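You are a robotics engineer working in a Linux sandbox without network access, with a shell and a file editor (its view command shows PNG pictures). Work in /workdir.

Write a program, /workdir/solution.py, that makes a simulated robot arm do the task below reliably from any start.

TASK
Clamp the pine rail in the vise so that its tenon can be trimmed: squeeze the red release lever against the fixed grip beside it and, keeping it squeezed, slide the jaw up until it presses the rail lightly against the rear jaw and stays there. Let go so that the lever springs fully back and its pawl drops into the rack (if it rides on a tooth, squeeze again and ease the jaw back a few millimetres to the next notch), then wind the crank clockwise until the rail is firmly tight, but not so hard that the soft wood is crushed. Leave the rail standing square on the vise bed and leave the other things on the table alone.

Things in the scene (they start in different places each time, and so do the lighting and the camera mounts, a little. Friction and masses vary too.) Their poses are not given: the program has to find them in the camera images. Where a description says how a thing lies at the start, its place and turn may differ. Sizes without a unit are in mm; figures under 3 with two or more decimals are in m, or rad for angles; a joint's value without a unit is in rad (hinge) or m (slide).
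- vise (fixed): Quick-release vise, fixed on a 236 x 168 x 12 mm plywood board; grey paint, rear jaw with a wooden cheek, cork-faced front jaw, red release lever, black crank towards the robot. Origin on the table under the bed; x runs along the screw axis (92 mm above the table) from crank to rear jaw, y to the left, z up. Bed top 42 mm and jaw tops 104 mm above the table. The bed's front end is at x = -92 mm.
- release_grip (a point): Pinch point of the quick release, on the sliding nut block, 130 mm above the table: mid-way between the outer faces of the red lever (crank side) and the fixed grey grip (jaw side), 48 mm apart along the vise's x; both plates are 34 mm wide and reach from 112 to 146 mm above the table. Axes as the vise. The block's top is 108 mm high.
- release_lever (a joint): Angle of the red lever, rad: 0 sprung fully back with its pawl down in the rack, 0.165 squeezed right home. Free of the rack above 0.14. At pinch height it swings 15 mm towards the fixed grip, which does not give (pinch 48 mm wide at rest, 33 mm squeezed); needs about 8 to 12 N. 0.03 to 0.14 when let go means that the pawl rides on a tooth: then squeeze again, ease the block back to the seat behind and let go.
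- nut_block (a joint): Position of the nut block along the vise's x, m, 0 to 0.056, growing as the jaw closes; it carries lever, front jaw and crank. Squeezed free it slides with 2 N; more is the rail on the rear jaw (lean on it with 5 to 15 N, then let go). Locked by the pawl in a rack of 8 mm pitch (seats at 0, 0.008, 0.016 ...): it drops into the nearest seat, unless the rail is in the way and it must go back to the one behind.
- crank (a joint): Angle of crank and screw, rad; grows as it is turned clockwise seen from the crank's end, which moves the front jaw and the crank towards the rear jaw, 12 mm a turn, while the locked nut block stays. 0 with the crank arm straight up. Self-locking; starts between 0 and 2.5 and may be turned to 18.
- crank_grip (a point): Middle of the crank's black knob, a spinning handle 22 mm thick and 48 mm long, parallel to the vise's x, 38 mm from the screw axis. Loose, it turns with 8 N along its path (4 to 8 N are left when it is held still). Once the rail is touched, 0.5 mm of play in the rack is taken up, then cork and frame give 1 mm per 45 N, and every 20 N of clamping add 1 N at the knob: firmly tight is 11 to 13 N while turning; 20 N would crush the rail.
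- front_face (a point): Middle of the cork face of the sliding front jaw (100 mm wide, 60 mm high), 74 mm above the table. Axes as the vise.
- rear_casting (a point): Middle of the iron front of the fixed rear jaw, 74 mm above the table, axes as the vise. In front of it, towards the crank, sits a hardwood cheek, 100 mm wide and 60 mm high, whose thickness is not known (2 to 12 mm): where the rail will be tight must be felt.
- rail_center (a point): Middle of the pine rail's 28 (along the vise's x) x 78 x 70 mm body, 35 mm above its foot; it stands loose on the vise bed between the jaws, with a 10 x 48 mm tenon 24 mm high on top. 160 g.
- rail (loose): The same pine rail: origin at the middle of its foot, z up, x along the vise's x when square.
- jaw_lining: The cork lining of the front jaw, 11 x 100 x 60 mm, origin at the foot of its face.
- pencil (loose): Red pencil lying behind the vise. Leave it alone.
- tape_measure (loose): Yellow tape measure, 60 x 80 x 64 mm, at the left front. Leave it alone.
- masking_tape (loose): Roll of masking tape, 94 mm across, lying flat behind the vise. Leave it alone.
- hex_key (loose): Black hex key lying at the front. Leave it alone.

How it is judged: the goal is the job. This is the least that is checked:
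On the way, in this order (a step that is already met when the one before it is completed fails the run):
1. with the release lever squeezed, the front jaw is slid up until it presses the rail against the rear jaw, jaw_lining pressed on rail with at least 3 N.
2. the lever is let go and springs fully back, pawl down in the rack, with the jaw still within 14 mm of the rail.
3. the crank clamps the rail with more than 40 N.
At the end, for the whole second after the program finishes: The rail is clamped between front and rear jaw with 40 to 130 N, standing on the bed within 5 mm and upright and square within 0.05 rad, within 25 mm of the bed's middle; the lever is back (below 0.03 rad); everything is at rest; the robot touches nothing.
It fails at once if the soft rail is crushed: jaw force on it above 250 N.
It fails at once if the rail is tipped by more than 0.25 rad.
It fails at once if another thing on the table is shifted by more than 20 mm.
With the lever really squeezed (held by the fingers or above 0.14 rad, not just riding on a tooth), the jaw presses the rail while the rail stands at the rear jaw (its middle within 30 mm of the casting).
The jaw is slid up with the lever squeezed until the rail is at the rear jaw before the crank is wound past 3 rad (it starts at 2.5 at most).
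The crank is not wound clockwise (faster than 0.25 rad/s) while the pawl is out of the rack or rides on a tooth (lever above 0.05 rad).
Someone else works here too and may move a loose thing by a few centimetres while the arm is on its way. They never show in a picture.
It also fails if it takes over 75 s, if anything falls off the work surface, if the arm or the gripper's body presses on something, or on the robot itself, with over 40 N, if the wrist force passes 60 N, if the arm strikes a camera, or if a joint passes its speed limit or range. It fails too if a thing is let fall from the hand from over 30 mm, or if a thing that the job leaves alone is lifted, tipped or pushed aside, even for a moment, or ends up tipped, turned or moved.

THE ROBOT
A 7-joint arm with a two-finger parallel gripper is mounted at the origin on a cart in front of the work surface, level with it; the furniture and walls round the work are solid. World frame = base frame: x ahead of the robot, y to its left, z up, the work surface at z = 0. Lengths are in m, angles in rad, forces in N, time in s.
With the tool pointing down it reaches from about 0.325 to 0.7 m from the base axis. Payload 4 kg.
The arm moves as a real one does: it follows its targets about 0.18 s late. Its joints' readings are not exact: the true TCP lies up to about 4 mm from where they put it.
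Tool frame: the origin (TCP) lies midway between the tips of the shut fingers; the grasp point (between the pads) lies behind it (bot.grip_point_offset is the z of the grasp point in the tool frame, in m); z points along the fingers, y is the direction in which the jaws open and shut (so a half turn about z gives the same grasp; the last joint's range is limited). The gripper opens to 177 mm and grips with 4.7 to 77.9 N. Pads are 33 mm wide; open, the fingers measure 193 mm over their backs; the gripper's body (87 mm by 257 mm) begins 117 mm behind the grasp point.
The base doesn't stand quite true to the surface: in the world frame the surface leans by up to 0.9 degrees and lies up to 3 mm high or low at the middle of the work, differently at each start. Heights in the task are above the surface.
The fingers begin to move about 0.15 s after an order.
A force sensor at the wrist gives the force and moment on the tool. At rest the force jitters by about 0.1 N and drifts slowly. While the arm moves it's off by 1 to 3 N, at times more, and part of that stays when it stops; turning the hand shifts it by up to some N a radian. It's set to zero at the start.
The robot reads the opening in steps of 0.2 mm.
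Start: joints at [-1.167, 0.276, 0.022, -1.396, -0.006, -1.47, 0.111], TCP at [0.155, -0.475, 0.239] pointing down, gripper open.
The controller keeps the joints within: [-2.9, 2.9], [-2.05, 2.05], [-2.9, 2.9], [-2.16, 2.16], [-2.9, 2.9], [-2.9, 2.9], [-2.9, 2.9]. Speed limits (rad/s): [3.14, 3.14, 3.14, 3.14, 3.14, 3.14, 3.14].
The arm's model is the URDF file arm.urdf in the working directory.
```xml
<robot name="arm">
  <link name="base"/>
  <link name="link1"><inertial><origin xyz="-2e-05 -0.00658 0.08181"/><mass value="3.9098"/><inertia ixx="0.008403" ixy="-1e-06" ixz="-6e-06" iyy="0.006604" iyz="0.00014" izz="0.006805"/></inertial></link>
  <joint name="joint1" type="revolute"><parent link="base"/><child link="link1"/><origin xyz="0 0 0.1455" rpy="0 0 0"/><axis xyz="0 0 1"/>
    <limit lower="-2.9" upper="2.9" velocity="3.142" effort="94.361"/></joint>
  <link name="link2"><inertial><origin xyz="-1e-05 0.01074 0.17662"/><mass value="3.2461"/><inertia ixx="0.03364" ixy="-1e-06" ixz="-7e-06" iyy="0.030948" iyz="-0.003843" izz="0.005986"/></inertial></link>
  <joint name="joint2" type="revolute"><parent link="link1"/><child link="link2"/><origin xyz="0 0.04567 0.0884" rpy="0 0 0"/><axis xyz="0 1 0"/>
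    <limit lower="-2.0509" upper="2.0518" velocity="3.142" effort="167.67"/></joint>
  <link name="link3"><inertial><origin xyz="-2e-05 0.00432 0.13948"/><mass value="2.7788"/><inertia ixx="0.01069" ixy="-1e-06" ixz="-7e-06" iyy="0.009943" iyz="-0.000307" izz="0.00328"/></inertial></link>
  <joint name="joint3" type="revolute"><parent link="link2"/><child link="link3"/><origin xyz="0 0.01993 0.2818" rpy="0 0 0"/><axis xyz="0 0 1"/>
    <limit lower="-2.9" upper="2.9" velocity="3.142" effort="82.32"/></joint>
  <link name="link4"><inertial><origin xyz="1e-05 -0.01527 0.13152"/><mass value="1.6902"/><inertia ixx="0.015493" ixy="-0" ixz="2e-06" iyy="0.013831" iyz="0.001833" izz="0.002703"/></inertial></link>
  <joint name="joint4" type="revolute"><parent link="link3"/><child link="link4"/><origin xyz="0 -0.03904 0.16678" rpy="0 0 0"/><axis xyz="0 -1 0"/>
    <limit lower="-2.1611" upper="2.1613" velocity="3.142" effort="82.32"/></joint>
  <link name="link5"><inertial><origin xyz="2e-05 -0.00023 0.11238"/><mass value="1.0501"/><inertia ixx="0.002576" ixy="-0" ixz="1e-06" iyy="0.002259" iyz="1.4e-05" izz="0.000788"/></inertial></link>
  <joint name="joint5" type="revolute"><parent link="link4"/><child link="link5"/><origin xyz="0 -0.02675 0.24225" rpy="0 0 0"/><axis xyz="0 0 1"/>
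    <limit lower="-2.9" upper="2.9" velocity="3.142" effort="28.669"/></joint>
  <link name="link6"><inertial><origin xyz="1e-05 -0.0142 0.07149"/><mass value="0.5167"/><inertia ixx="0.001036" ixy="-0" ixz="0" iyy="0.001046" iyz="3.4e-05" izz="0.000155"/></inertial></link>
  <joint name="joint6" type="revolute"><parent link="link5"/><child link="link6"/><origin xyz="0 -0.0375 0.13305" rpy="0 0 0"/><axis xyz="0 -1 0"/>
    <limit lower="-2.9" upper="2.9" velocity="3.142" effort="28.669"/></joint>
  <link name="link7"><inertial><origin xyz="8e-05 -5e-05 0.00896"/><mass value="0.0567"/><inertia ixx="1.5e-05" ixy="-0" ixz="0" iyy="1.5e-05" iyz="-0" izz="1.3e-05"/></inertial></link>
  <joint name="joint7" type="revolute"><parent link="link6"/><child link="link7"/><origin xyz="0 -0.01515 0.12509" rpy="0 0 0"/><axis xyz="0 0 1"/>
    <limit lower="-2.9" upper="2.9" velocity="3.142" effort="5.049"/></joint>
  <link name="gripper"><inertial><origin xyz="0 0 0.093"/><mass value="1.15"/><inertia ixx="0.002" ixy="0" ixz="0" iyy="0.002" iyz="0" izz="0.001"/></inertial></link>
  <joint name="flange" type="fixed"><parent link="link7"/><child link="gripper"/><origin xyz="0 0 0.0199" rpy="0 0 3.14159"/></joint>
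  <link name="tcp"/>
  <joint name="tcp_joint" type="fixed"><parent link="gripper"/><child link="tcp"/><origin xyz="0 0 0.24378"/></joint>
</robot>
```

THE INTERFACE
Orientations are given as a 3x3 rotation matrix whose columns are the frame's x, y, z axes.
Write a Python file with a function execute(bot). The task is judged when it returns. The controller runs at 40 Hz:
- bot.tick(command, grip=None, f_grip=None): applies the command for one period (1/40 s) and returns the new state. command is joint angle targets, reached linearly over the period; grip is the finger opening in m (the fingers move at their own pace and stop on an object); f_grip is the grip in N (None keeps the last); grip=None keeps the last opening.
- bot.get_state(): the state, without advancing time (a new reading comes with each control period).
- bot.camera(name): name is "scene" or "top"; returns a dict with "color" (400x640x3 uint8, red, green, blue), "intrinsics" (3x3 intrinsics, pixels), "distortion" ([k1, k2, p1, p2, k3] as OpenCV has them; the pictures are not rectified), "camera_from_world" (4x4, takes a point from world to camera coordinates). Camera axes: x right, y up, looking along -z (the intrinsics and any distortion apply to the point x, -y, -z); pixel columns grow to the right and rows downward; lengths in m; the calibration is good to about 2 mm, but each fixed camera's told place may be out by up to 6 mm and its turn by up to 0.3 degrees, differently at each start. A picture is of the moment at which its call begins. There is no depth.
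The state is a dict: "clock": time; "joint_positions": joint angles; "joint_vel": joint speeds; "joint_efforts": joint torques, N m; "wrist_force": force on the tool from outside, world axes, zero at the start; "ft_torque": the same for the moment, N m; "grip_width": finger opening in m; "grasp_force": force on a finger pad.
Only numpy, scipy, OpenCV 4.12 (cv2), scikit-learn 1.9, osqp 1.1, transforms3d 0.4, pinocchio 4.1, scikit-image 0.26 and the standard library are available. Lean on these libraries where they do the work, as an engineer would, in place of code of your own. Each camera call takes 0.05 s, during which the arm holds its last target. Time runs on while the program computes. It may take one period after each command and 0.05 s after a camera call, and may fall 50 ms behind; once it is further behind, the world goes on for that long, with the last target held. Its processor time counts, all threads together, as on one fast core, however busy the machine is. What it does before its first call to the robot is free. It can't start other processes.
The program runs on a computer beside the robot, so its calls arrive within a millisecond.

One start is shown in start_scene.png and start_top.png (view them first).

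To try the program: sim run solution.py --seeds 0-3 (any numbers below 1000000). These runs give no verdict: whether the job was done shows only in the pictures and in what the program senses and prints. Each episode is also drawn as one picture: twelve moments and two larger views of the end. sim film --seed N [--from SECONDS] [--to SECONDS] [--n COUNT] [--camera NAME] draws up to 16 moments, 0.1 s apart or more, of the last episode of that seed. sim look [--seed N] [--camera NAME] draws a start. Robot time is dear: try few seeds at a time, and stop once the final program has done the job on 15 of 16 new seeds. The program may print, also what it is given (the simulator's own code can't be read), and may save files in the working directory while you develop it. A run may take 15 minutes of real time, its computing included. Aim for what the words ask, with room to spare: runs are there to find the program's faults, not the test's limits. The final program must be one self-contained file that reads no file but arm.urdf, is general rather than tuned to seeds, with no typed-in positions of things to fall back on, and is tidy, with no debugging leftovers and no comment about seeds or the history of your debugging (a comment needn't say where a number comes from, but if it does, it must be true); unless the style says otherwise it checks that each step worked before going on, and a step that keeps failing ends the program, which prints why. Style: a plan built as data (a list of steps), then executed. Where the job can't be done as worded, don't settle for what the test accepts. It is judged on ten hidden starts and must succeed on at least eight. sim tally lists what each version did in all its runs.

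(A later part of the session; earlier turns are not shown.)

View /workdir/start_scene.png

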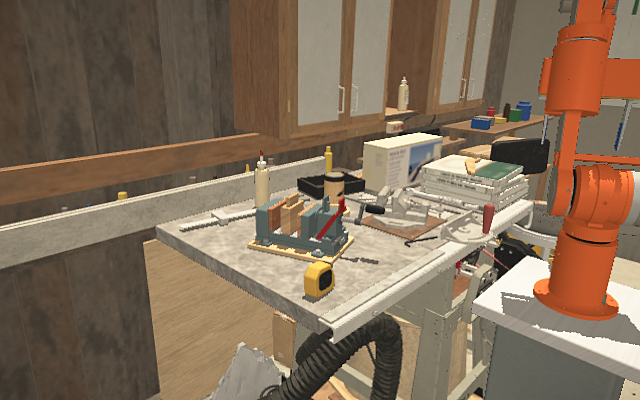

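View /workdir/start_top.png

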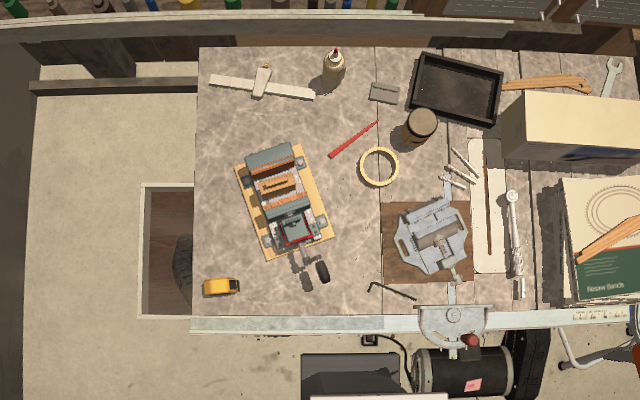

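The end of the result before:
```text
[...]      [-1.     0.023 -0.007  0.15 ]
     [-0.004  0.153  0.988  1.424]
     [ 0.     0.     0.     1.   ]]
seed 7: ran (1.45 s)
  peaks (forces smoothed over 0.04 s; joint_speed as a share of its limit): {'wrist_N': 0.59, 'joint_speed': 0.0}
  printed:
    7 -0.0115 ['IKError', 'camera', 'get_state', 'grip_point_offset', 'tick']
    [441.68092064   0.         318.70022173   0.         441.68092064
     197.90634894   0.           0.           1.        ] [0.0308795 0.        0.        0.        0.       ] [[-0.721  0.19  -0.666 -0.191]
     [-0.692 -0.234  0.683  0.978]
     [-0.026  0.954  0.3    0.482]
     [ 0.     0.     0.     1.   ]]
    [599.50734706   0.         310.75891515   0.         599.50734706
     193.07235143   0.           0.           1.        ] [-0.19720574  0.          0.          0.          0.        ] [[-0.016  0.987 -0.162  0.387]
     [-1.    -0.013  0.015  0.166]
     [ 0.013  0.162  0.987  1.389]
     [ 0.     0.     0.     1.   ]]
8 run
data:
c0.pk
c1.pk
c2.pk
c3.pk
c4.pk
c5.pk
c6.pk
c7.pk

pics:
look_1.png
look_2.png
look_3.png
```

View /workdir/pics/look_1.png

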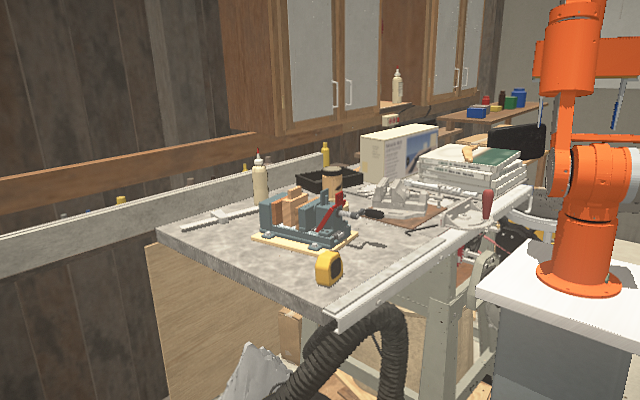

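```bash
cd /workdir; cat > zoom.py <<'E'
import pickle,cv2,numpy as np
T=[];S=[]
for k in range(8):
    d=pickle.load(open(f'data/c{k}.pk','rb'))
    T.append(cv2.resize(d['top']['color'][110:320,190:390,::-1],None,fx=2.4,fy=2.4,interpolation=cv2.INTER_CUBIC))
    S.append(cv2.resize(d['scene']['color'][170:290,230:410,::-1],None,fx=4,fy=4,interpolation=cv2.INTER_CUBIC))
    print(np.abs(d['top']['color'].astype(int)-d['top2']['color']).mean())
cv2.imwrite('pics/t.png',np.vstack([np.hstack(T[:4]),np.hstack(T[4:])]))
cv2.imwrite('pics/s.png',np.vstack([np.hstack(S[i:i+2]) for i in (0,2,4,6)]))
E
python zoom.py
```

View /workdir/pics/t.png

View /workdir/pics/s.png

```text
0.5209140625
0.531765625
0.5375416666666667
0.5457421875
0.5640026041666667
0.5483138020833334
0.5646861979166666
0.5834674479166667
```

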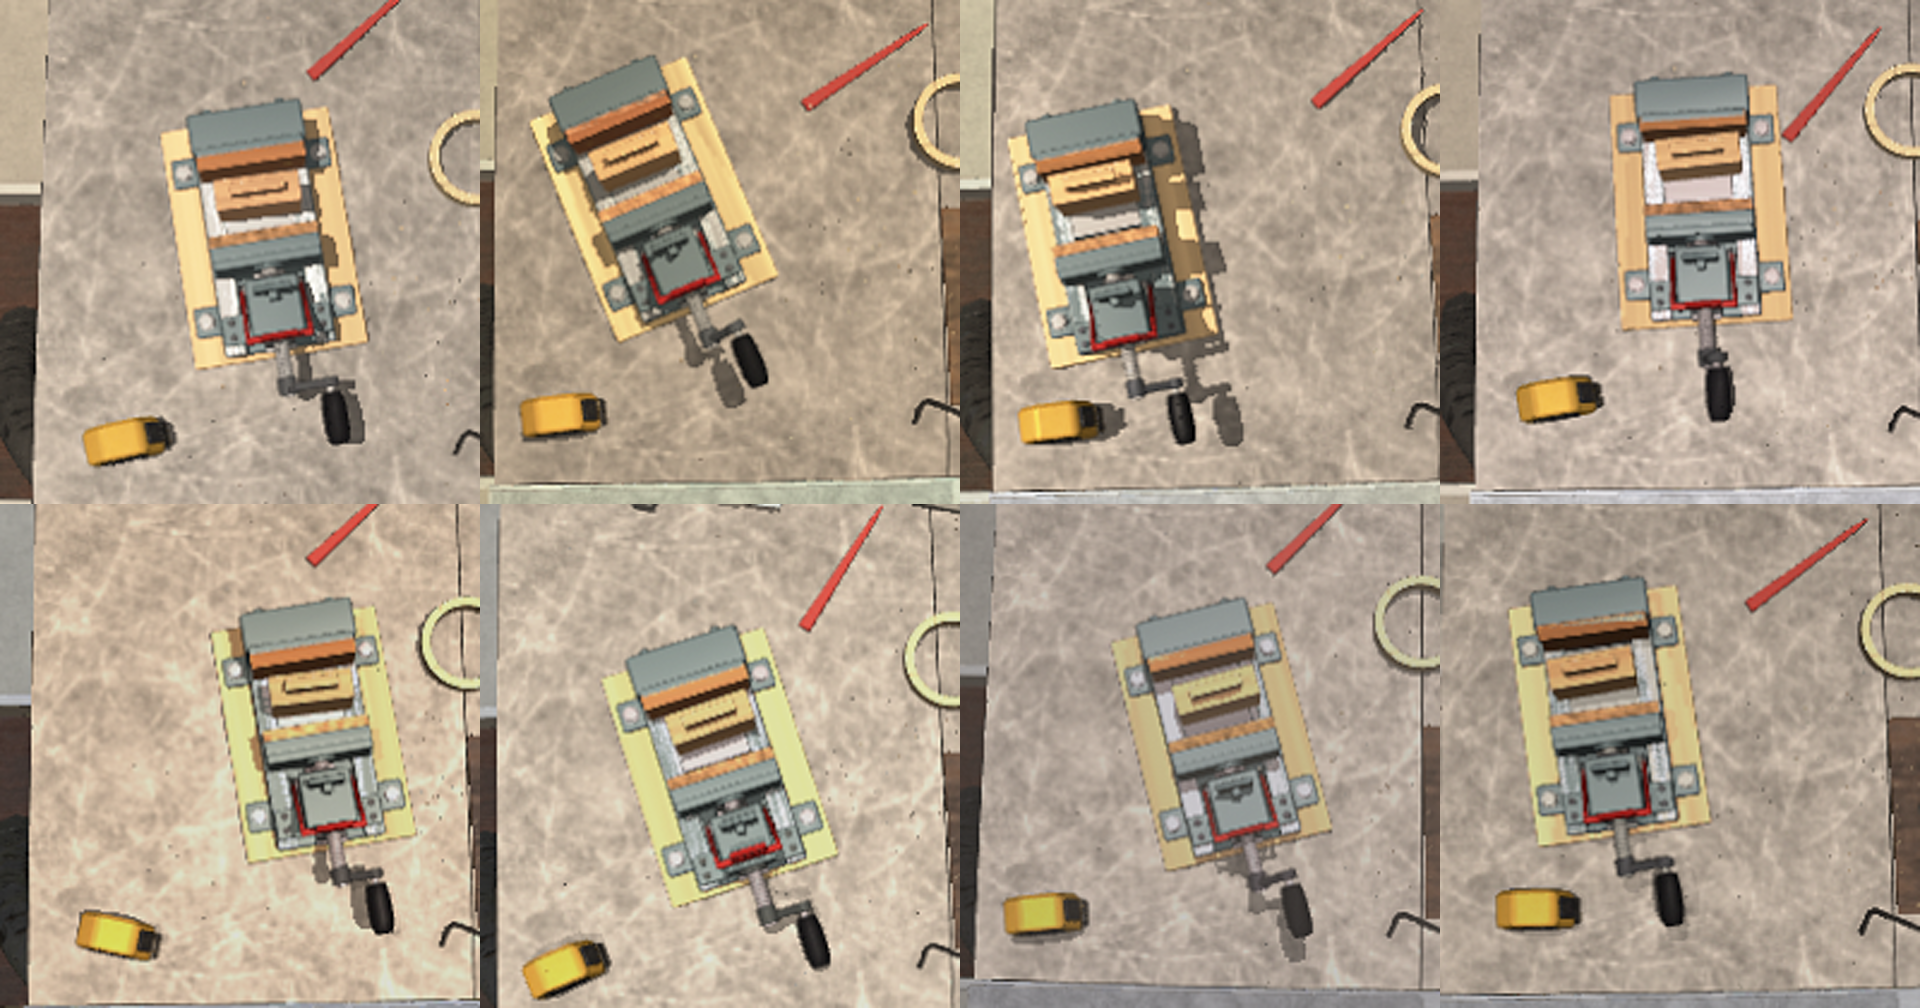

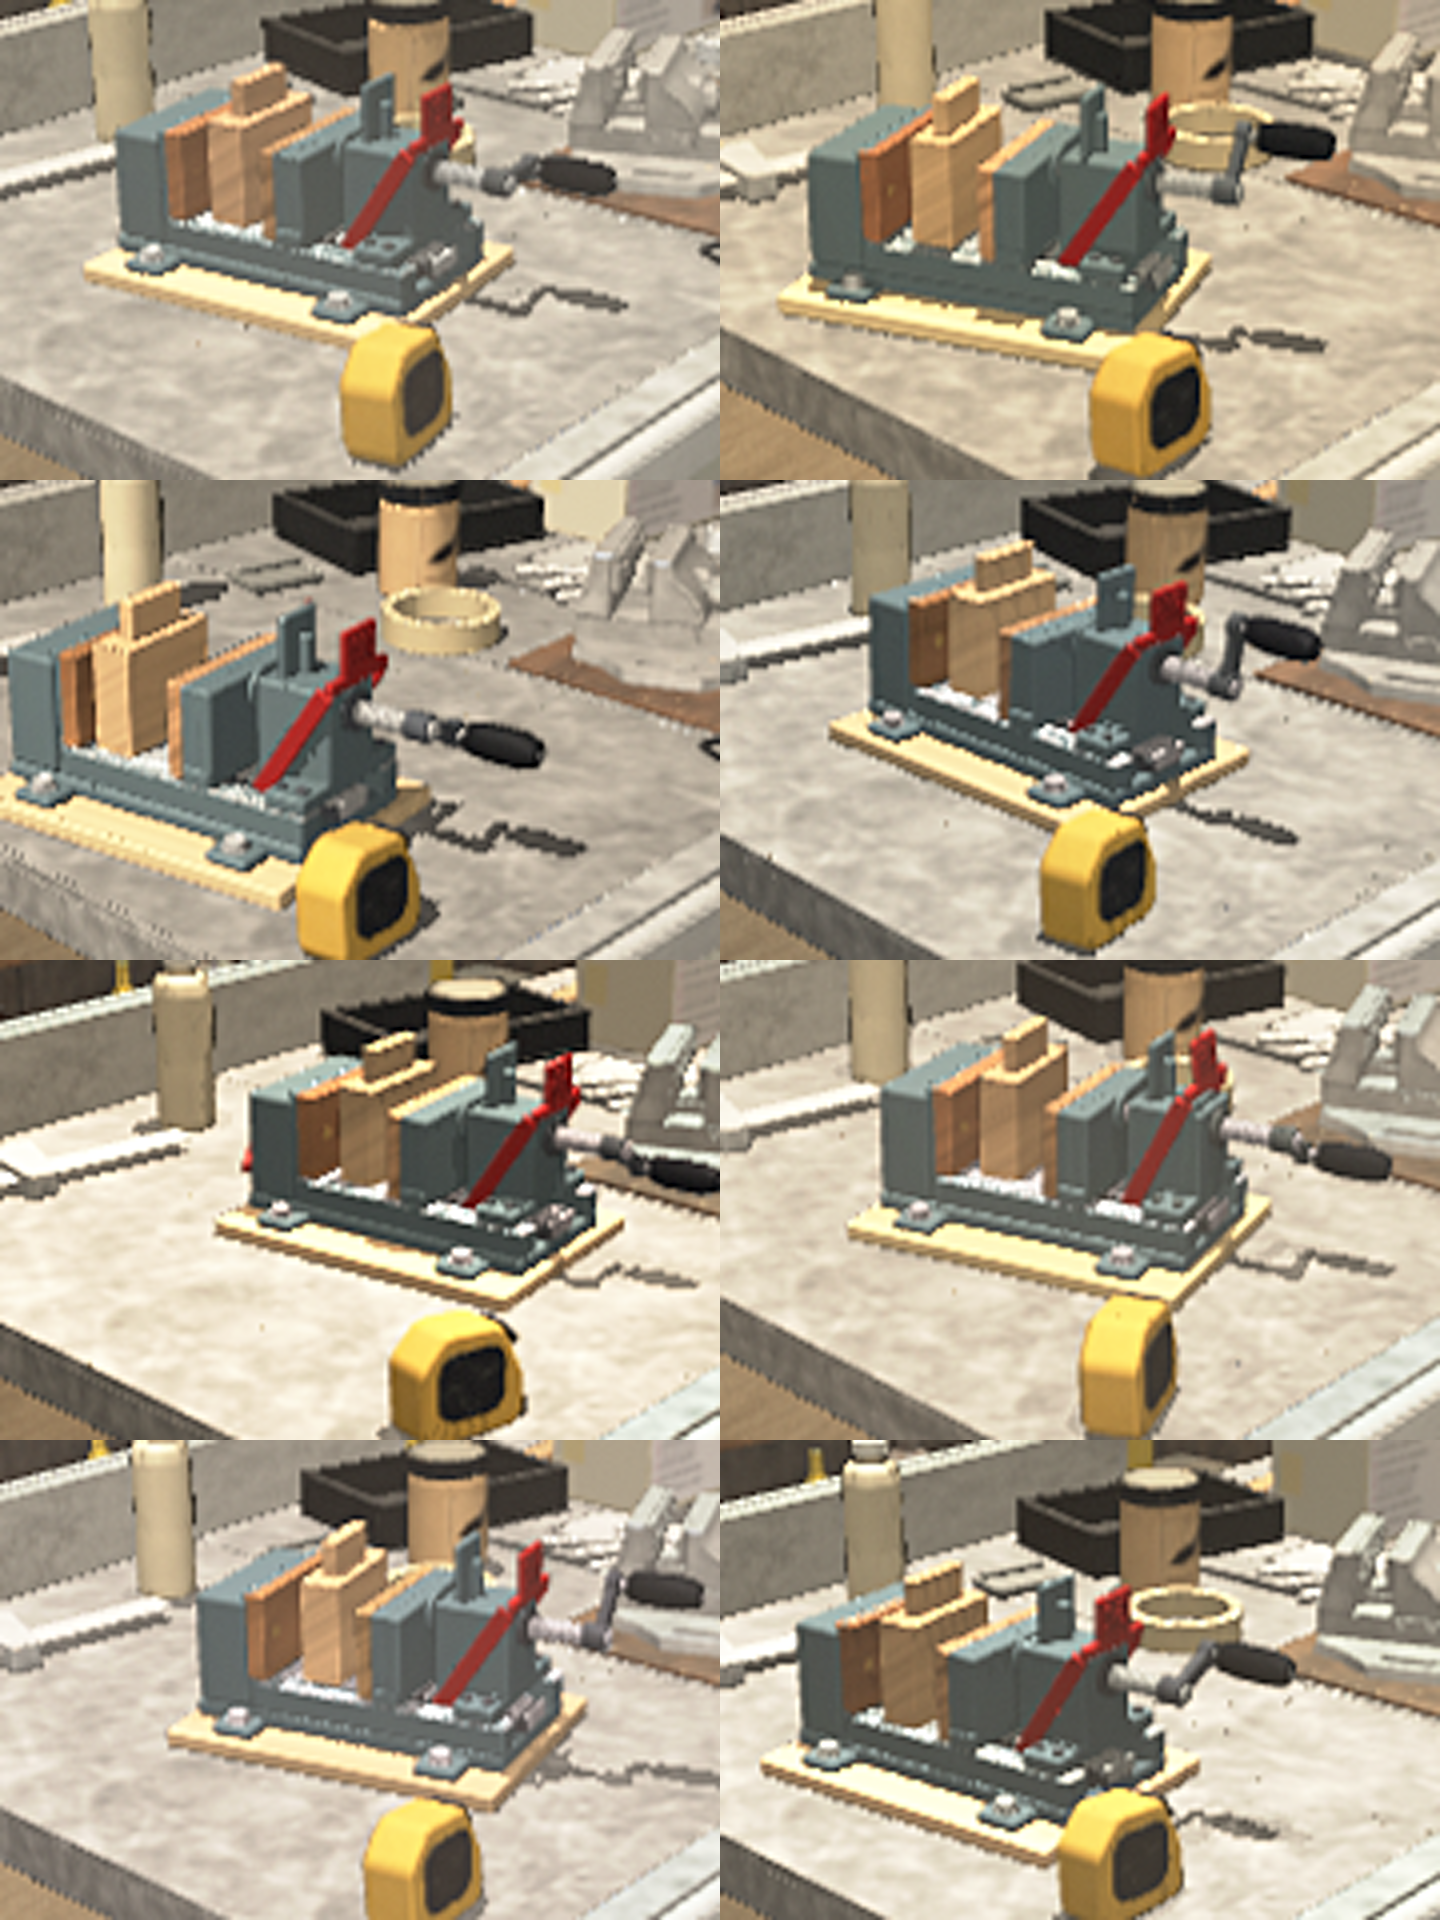

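```bash
cd /workdir; cat > v0.py <<'E'
import pickle,cv2,numpy as np
def proj(c,P):
    T=c['camera_from_world'];p=P@T[:3,:3].T+T[:3,3]
    x=p[...,0]/-p[...,2];y=p[...,1]/p[...,2]
    s=1+c['distortion'][0]*(x*x+y*y);K=c['intrinsics']
    return np.stack([K[0,0]*x*s+K[0,2],K[1,1]*y*s+K[1,2]],-1).astype(np.float32)
if __name__=='__main__':
  rows=[]
  for k in range(8):
    d=pickle.load(open(f'data/c{k}.pk','rb'));c=d['top']
    X,Y=np.meshgrid(np.arange(.8,.3,-.002),np.arange(.45,.0,-.002),indexing='ij')
    uv=proj(c,np.stack([X,Y,0*X+.012],-1))
    im=cv2.remap(c['color'],uv,None,cv2.INTER_LINEAR).astype(float)+4
    l=np.log(im); l-=np.median(l,axis=(0,1))
    r,g,b=l.transpose(2,0,1)
    f=lambda a,s:np.repeat(np.clip(128+a*s,0,255)[...,None],3,2)
    rows.append(np.vstack([im[...,::-1].clip(0,255),f(r-g,400),f(g-b,300),f(l.mean(2),100)]))
  cv2.imwrite('pics/t.png',np.hstack(rows).astype(np.uint8))
E
python v0.py
```

View /workdir/pics/t.png

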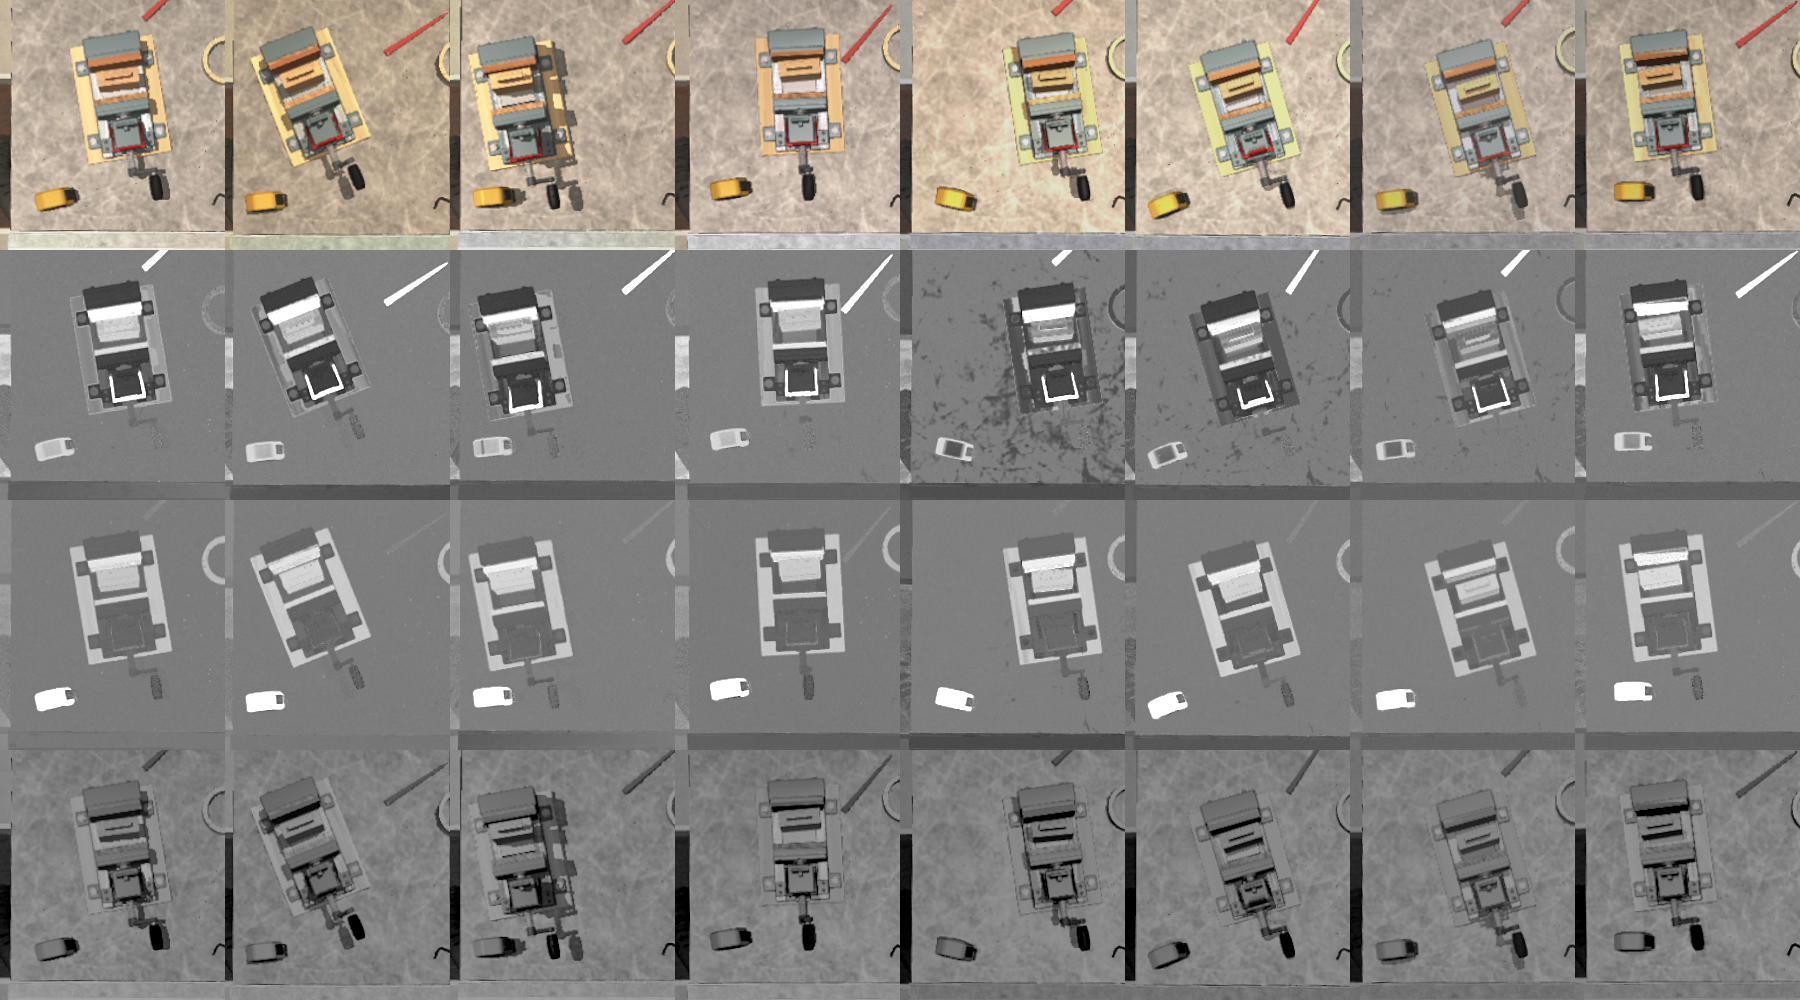

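```bash
cd /workdir; cat > v1.py <<'E'
import pickle,cv2,numpy as np,time
from scipy.optimize import minimize
from scipy.ndimage import map_coordinates
from v0 import proj
def rz(a): c,s=np.cos(a),np.sin(a);return np.array([[c,-s,0],[s,c,0],[0,0,1]])
def samp(m,uv): return map_coordinates(m,[uv[...,1],uv[...,0]],order=1,mode='nearest')
def yel(c):
    l=np.log(c['color'].astype(np.float32)+4);return l[...,1]-l[...,2]
def board(c):
    y=yel(c);st=.004
    X,Y=np.meshgrid(np.arange(.2,.95,st),np.arange(-.6,.6,st),indexing='ij')
    m=samp(y,proj(c,np.stack([X,Y,0*X+.012],-1)));base=np.median(m);m=np.clip(m-base,0,.25).astype(np.float32)
    g=np.arange(-42,43)*st;A,B=np.meshgrid(g,g,indexing='ij');best=(-1,)
    for yaw in np.radians(np.arange(-80,81,4)):
        u=abs(A*np.cos(yaw)+B*np.sin(yaw));v=abs(-A*np.sin(yaw)+B*np.cos(yaw))
        ins=(u<.118)&(v<.084);p=ins&(v>.064);n=~ins&(u<.134)&(v<.1)
        r=cv2.filter2D(m,-1,(p/p.sum()-n/n.sum()).astype(np.float32));i=np.unravel_index(r.argmax(),r.shape)
        best=max(best,(r[i],X[i],Y[i],yaw))
    yc=cv2.GaussianBlur(np.clip(y-base,0,.25),(0,0),.6)
    e=[];n=[]
    for s in(-1,1):
        for t in np.linspace(-.112,.112,60): e.append((t,s*.084,.012));n.append((0,s,0))
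        for t in np.r_[np.linspace(.062,.08,8),-np.linspace(.062,.08,8)]: e.append((s*.118,t,.012));n.append((s,0,0))
    e=np.array(e);n=np.array(n)*.0025
    def f(p):
        R=rz(p[2]);o=np.array([p[0],p[1],0])
        return -(samp(yc,proj(c,(e-n)@R.T+o))-samp(yc,proj(c,(e+n)@R.T+o))).mean()
    p0=np.array(best[1:]);r=minimize(f,p0,method='Nelder-Mead',options=dict(initial_simplex=p0+np.vstack([np.zeros(3),np.diag([.003,.003,.03])]),xatol=1e-4,fatol=1e-5))
    return r.x,best[0],-r.fun
if __name__=='__main__':
  rows=[]
  for k in range(8):
    d=pickle.load(open(f'data/c{k}.pk','rb'));c=d['top'];t=time.time()
    p,a,b=board(c);print(k,p.round(4),a,b,time.time()-t)
    X,Y=np.meshgrid(np.arange(.15,-.25,-.0005),np.arange(.1,-.1,-.0005),indexing='ij')
    uv=proj(c,np.stack([X,Y,0*X+.104],-1)@rz(p[2]).T+[p[0],p[1],0])
    im=cv2.remap(c['color'][...,::-1],uv,None,cv2.INTER_CUBIC)
    for j in range(0,800,20): cv2.line(im,(0,j),(8 if j%100 else 25,j),(255,0,0))
    for j in range(0,800,100): cv2.putText(im,str(150-j//2),(27,j+4),0,.4,(255,0,0))
    cv2.line(im,(200,0),(200,800),(0,255,0))
    rows.append(im)
  cv2.imwrite('pics/t.png',np.vstack([np.hstack(rows[:4]),np.hstack(rows[4:])]))
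E
python v1.py
```

View /workdir/pics/t.png

```text
0 [0.6017 0.2093 0.1638] 0.16702811 0.19129182398319244 0.15294957160949707
1 [0.6058 0.2802 0.3813] 0.17724626 0.20108112692832947 0.14376044273376465
2 [0.59   0.31   0.1852] 0.16447349 0.1822374314069748 0.13342666625976562
3 [0.6109 0.2004 0.0532] 0.18499242 0.1998721957206726 0.13643431663513184
4 [0.5989 0.1456 0.1461] 0.17288327 0.18695586919784546 0.15141963958740234
5 [0.5819 0.2121 0.2821] 0.18550886 0.1974857598543167 0.16253352165222168
6 [0.5823 0.1901 0.272 ] 0.15988746 0.17867925763130188 0.12575030326843262
7 [0.6047 0.2644 0.1324] 0.18266796 0.19453224539756775 0.1418447494506836
```

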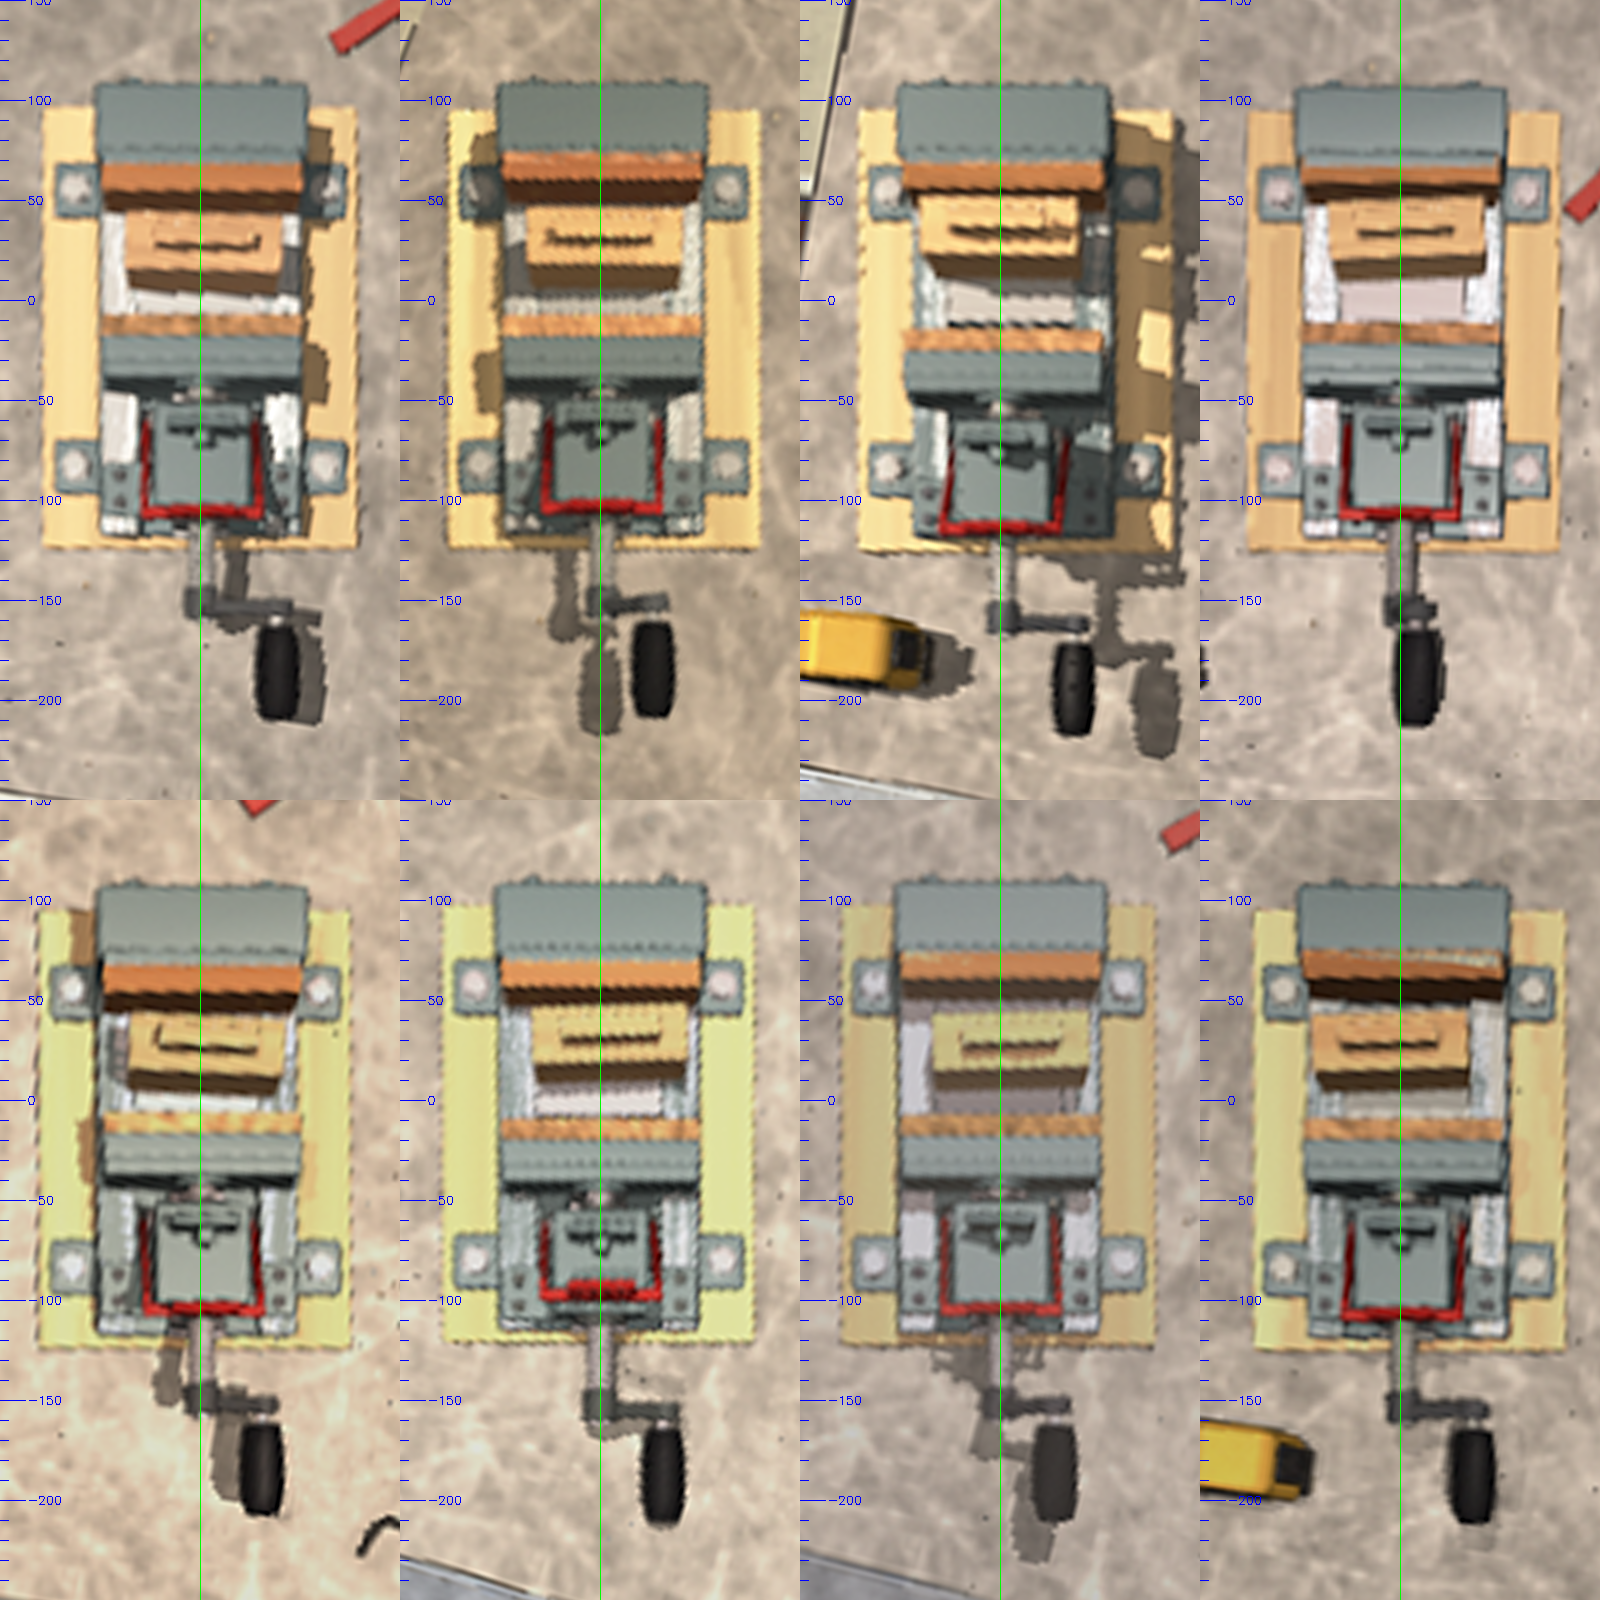

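```bash
cd /workdir; cat > v2.py <<'E'
from v1 import *
def search(f,*axes):
    G=np.stack(np.meshgrid(*axes,indexing='ij'),-1).reshape(-1,len(axes));s=f(G);i=s.argmax();return G[i],s[i]
rows=[]
for k in range(8):
    d=pickle.load(open(f'data/c{k}.pk','rb'));c=d['top'];s=d['scene']
    p,a,b=board(c);R=rz(p[2]);o=np.array([p[0],p[1],0]);W=lambda P:np.asarray(P)@R.T+o
    y=yel(s)
    t=np.linspace(-.11,.11,60)[:,None]*[1,0,0]
    u=np.linspace(.064,.08,10)[:,None]*[0,1,0]
    ins=np.vstack([t+[0,.084,.003],u+[.115,0,.012],u+[.118,0,.009]]);out=np.vstack([t+[0,.084,-.003],u+[.121,0,.012],u+[.118,0,.015]])
    a,b=proj(s,W(ins)),proj(s,W(out));y=np.clip(y-np.median(samp(y,b)),-.1,.25)
    sh,sc=search(lambda G:(samp(y,a+G[:,None])-samp(y,b+G[:,None])).mean(1),*[np.arange(-9,9,.25)]*2)
    def centre(G): return np.stack([G[:,0],-.038*np.sin(G[:,1]),.092+.038*np.cos(G[:,1])],-1)
    def score(G,c,sh,side_only=False):
        m=np.log(c['color'].max(2)+20.)
        eye=(np.linalg.inv(c['camera_from_world'])[:3,3]-W([-.18,0,.09]))@R;n=np.cross(eye,[1,0,0]);n/=np.linalg.norm(n)
        ex=np.array([1,0,0]);L=np.linspace(-.018,.018,7)
        ins=[ex*l+n*w for l in L for w in(-.007,.007)]+[ex*l+n*w for l in(-.021,.021) for w in(-.004,0,.004)]
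        out=[ex*l+n*w for l in L for w in(-.014,.014)]+[ex*l+n*w for l in(-.027,.027) for w in(-.004,0,.004)]
        C=centre(G)[:,None]
        return (samp(m,proj(c,W(C+out))+sh)-samp(m,proj(c,W(C+ins))+sh)).mean(1)
    g,v=search(lambda G:score(G,c,0)+score(G,s,sh),np.arange(-.215,-.12,.001),np.arange(-np.pi,np.pi,.02))
    g1,v1=search(lambda G:score(G,c,0),g[0]+np.arange(-.01,.01,.0005),g[1]+np.arange(-.3,.3,.01))
    g2,v2=search(lambda G:score(G,s,sh),g[0]+np.arange(-.01,.01,.0005),g[1]+np.arange(-.3,.3,.01))
    l=np.log(c['color']+4.);red=l[...,0]-l[...,1];xs=np.arange(-.125,-.08,.0005)
    pr=np.array([np.clip(samp(red,proj(c,W([[x,yy,.112] for yy in(-.024,-.021,.021,.024)]))),0,1).mean() for x in xs]);xl=xs[np.argmax(pr>.6)]
    print(k,sh,round(sc,3),g.round(4),round(v,2),g1.round(4),round(v1,2),g2.round(4),round(v2,2),'lever',xl.round(4),'d',(xl-g[0]+g[1]*.00191).round(4))
    im=cv2.resize(s['color'][170:290,230:410,::-1],None,fx=4,fy=4,interpolation=cv2.INTER_CUBIC)
    pts=[centre(g[None])[0],[g[0]+.033,0,.092],[xl,.017,.146],[xl,-.017,.146],[xl+.048,.017,.146],[xl+.048,-.017,.146]]+[[i*.118,j*.084,.012] for i in(-1,1) for j in(-1,1)]
    for q in proj(s,W(pts))+sh: cv2.circle(im,tuple(((q-[230,170]+.5)*4).astype(int)),3,(0,255,0),-1)
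    rows.append(im)
cv2.imwrite('pics/s.png',np.vstack([np.hstack(rows[i:i+2]) for i in (0,2,4,6)]))
E
python v2.py
cat > air.py <<'E'
import numpy as np, pinocchio as pin, pickle
M=pin.buildModelFromUrdf('arm.urdf');D=M.createData();F=M.getFrameId('tcp')
def fk(q): pin.framesForwardKinematics(M,D,q);T=D.oMf[F];return T.translation.copy(),T.rotation.copy()
def ik(q,p,R):
    for _ in range(5):
        a,A=fk(q);e=np.r_[p-a,pin.log3(R@A.T)]
        J=pin.computeFrameJacobian(M,D,q,F,pin.LOCAL_WORLD_ALIGNED)
        q=q+J.T@np.linalg.solve(J@J.T+1e-5*np.eye(6),e)
    return q
def execute(bot):
    s=bot.get_state();q=s['joint_positions'].copy();p,R=fk(q);print(p,R.round(2));log=[]
    def go(p,R,tag,**k):
        nonlocal q
        q=ik(q,p,R);s=bot.tick(q,**k);log.append(dict(s,q=q,p=p,pm=fk(s['joint_positions'])[0],tag=tag))
    def mv(p1,R1,T,tag):
        p0,R0=fk(q);w=pin.log3(R1@R0.T)
        for i in range(1,int(T*40)+1):
            u=i/int(T*40);u=u**3*(10-15*u+6*u*u);go(p0+u*(p1-p0),pin.exp3(w*u)@R0,tag)
    def hold(T,tag,**k):
        a,A=fk(q)
        for i in range(int(T*40)):go(a,A,tag,**k)
    R1=np.array([[0,1,0],[1,0,0],[0,0,-1.]])
    if R1[:,0]@R[:,0]<0:R1=R1@np.diag([-1,-1,1])
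    mv(p+[0,0,.12],R,1,0);mv(np.array([.45,-.15,.36]),R1,2,0);mv(np.array([.45,.2,.25]),R1,2,0);print(q)
    hold(2,1,grip=0.,f_grip=20);im=bot.camera('scene');hold(1,1,grip=.085);im2=bot.camera('scene');p=fk(q)[0]
    for i in range(80):go(p+[.008*i/40,0,0],R1,2)
    hold(1,3);p=fk(q)[0]
    for i in range(200):
        a=i/40*1.5;go(p+[0,-.038*np.sin(a),.038*(np.cos(a)-1)],R1,4)
    hold(1,5)
    pickle.dump((log,im,im2),open('air.pk','wb'))
E
sim run air.py --seeds 0
```

View /workdir/pics/s.png

```text
0 [ 3.75 -0.25] 0.17 [-0.187   1.6584] 2.0 [-0.1865  1.5484] 1.22 [-0.187   1.6684] 0.81 lever -0.1095 d 0.0807
1 [ 0.75 -0.5 ] 0.19 [-0.184   0.7784] 2.88 [-0.1855  0.7784] 1.55 [-0.182   0.8084] 1.56 lever -0.1075 d 0.078
2 [1.   2.25] 0.093 [-0.195   2.0784] 2.58 [-0.1945  1.9084] 1.54 [-0.196   2.1084] 1.28 lever -0.1185 d 0.0805
3 [-3.   -0.25] 0.159 [-0.19    0.2384] 1.67 [-0.1905  0.2484] 1.4 [-0.199  -0.0616] 1.19 lever -0.1105 d 0.08
4 [-2.25 -1.  ] 0.189 [-0.184   2.1584] 2.69 [-0.184   2.0784] 1.53 [-0.1835  2.1984] 1.32 lever -0.108 d 0.0801
5 [-0.5  -2.25] 0.162 [-0.187   2.0784] 2.27 [-0.1885  2.0984] 1.52 [-0.1845  2.0884] 0.91 lever -0.101 d 0.09
6 [-1.75 -2.25] 0.131 [-0.186   0.7384] 1.67 [-0.187   0.7984] 0.87 [-0.1845  0.7184] 0.9 lever -0.1075 d 0.0799
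7 [1.   0.25] 0.158 [-0.189   1.3384] 2.32 [-0.1885  1.2684] 1.41 [-0.19    1.3284] 0.96 lever -0.111 d 0.0806
seed 0: ran (18.4 s)
  peaks (forces smoothed over 0.04 s; joint_speed as a share of its limit): {'wrist_N': 1.69, 'joint_speed': 0.41}
  printed:
    [ 0.15738155 -0.47341849  0.23684195] [[ 0.31 -0.95  0.  ]
     [-0.95 -0.31  0.  ]
     [-0.   -0.   -1.  ]]
    [-0.01329621  0.18267804  0.6717363  -1.5045218  -0.11363664 -1.49396113
      2.2298413 ]
seed 0 drawn, picture: /workdir/pics/film_9_0.png
1 run
```

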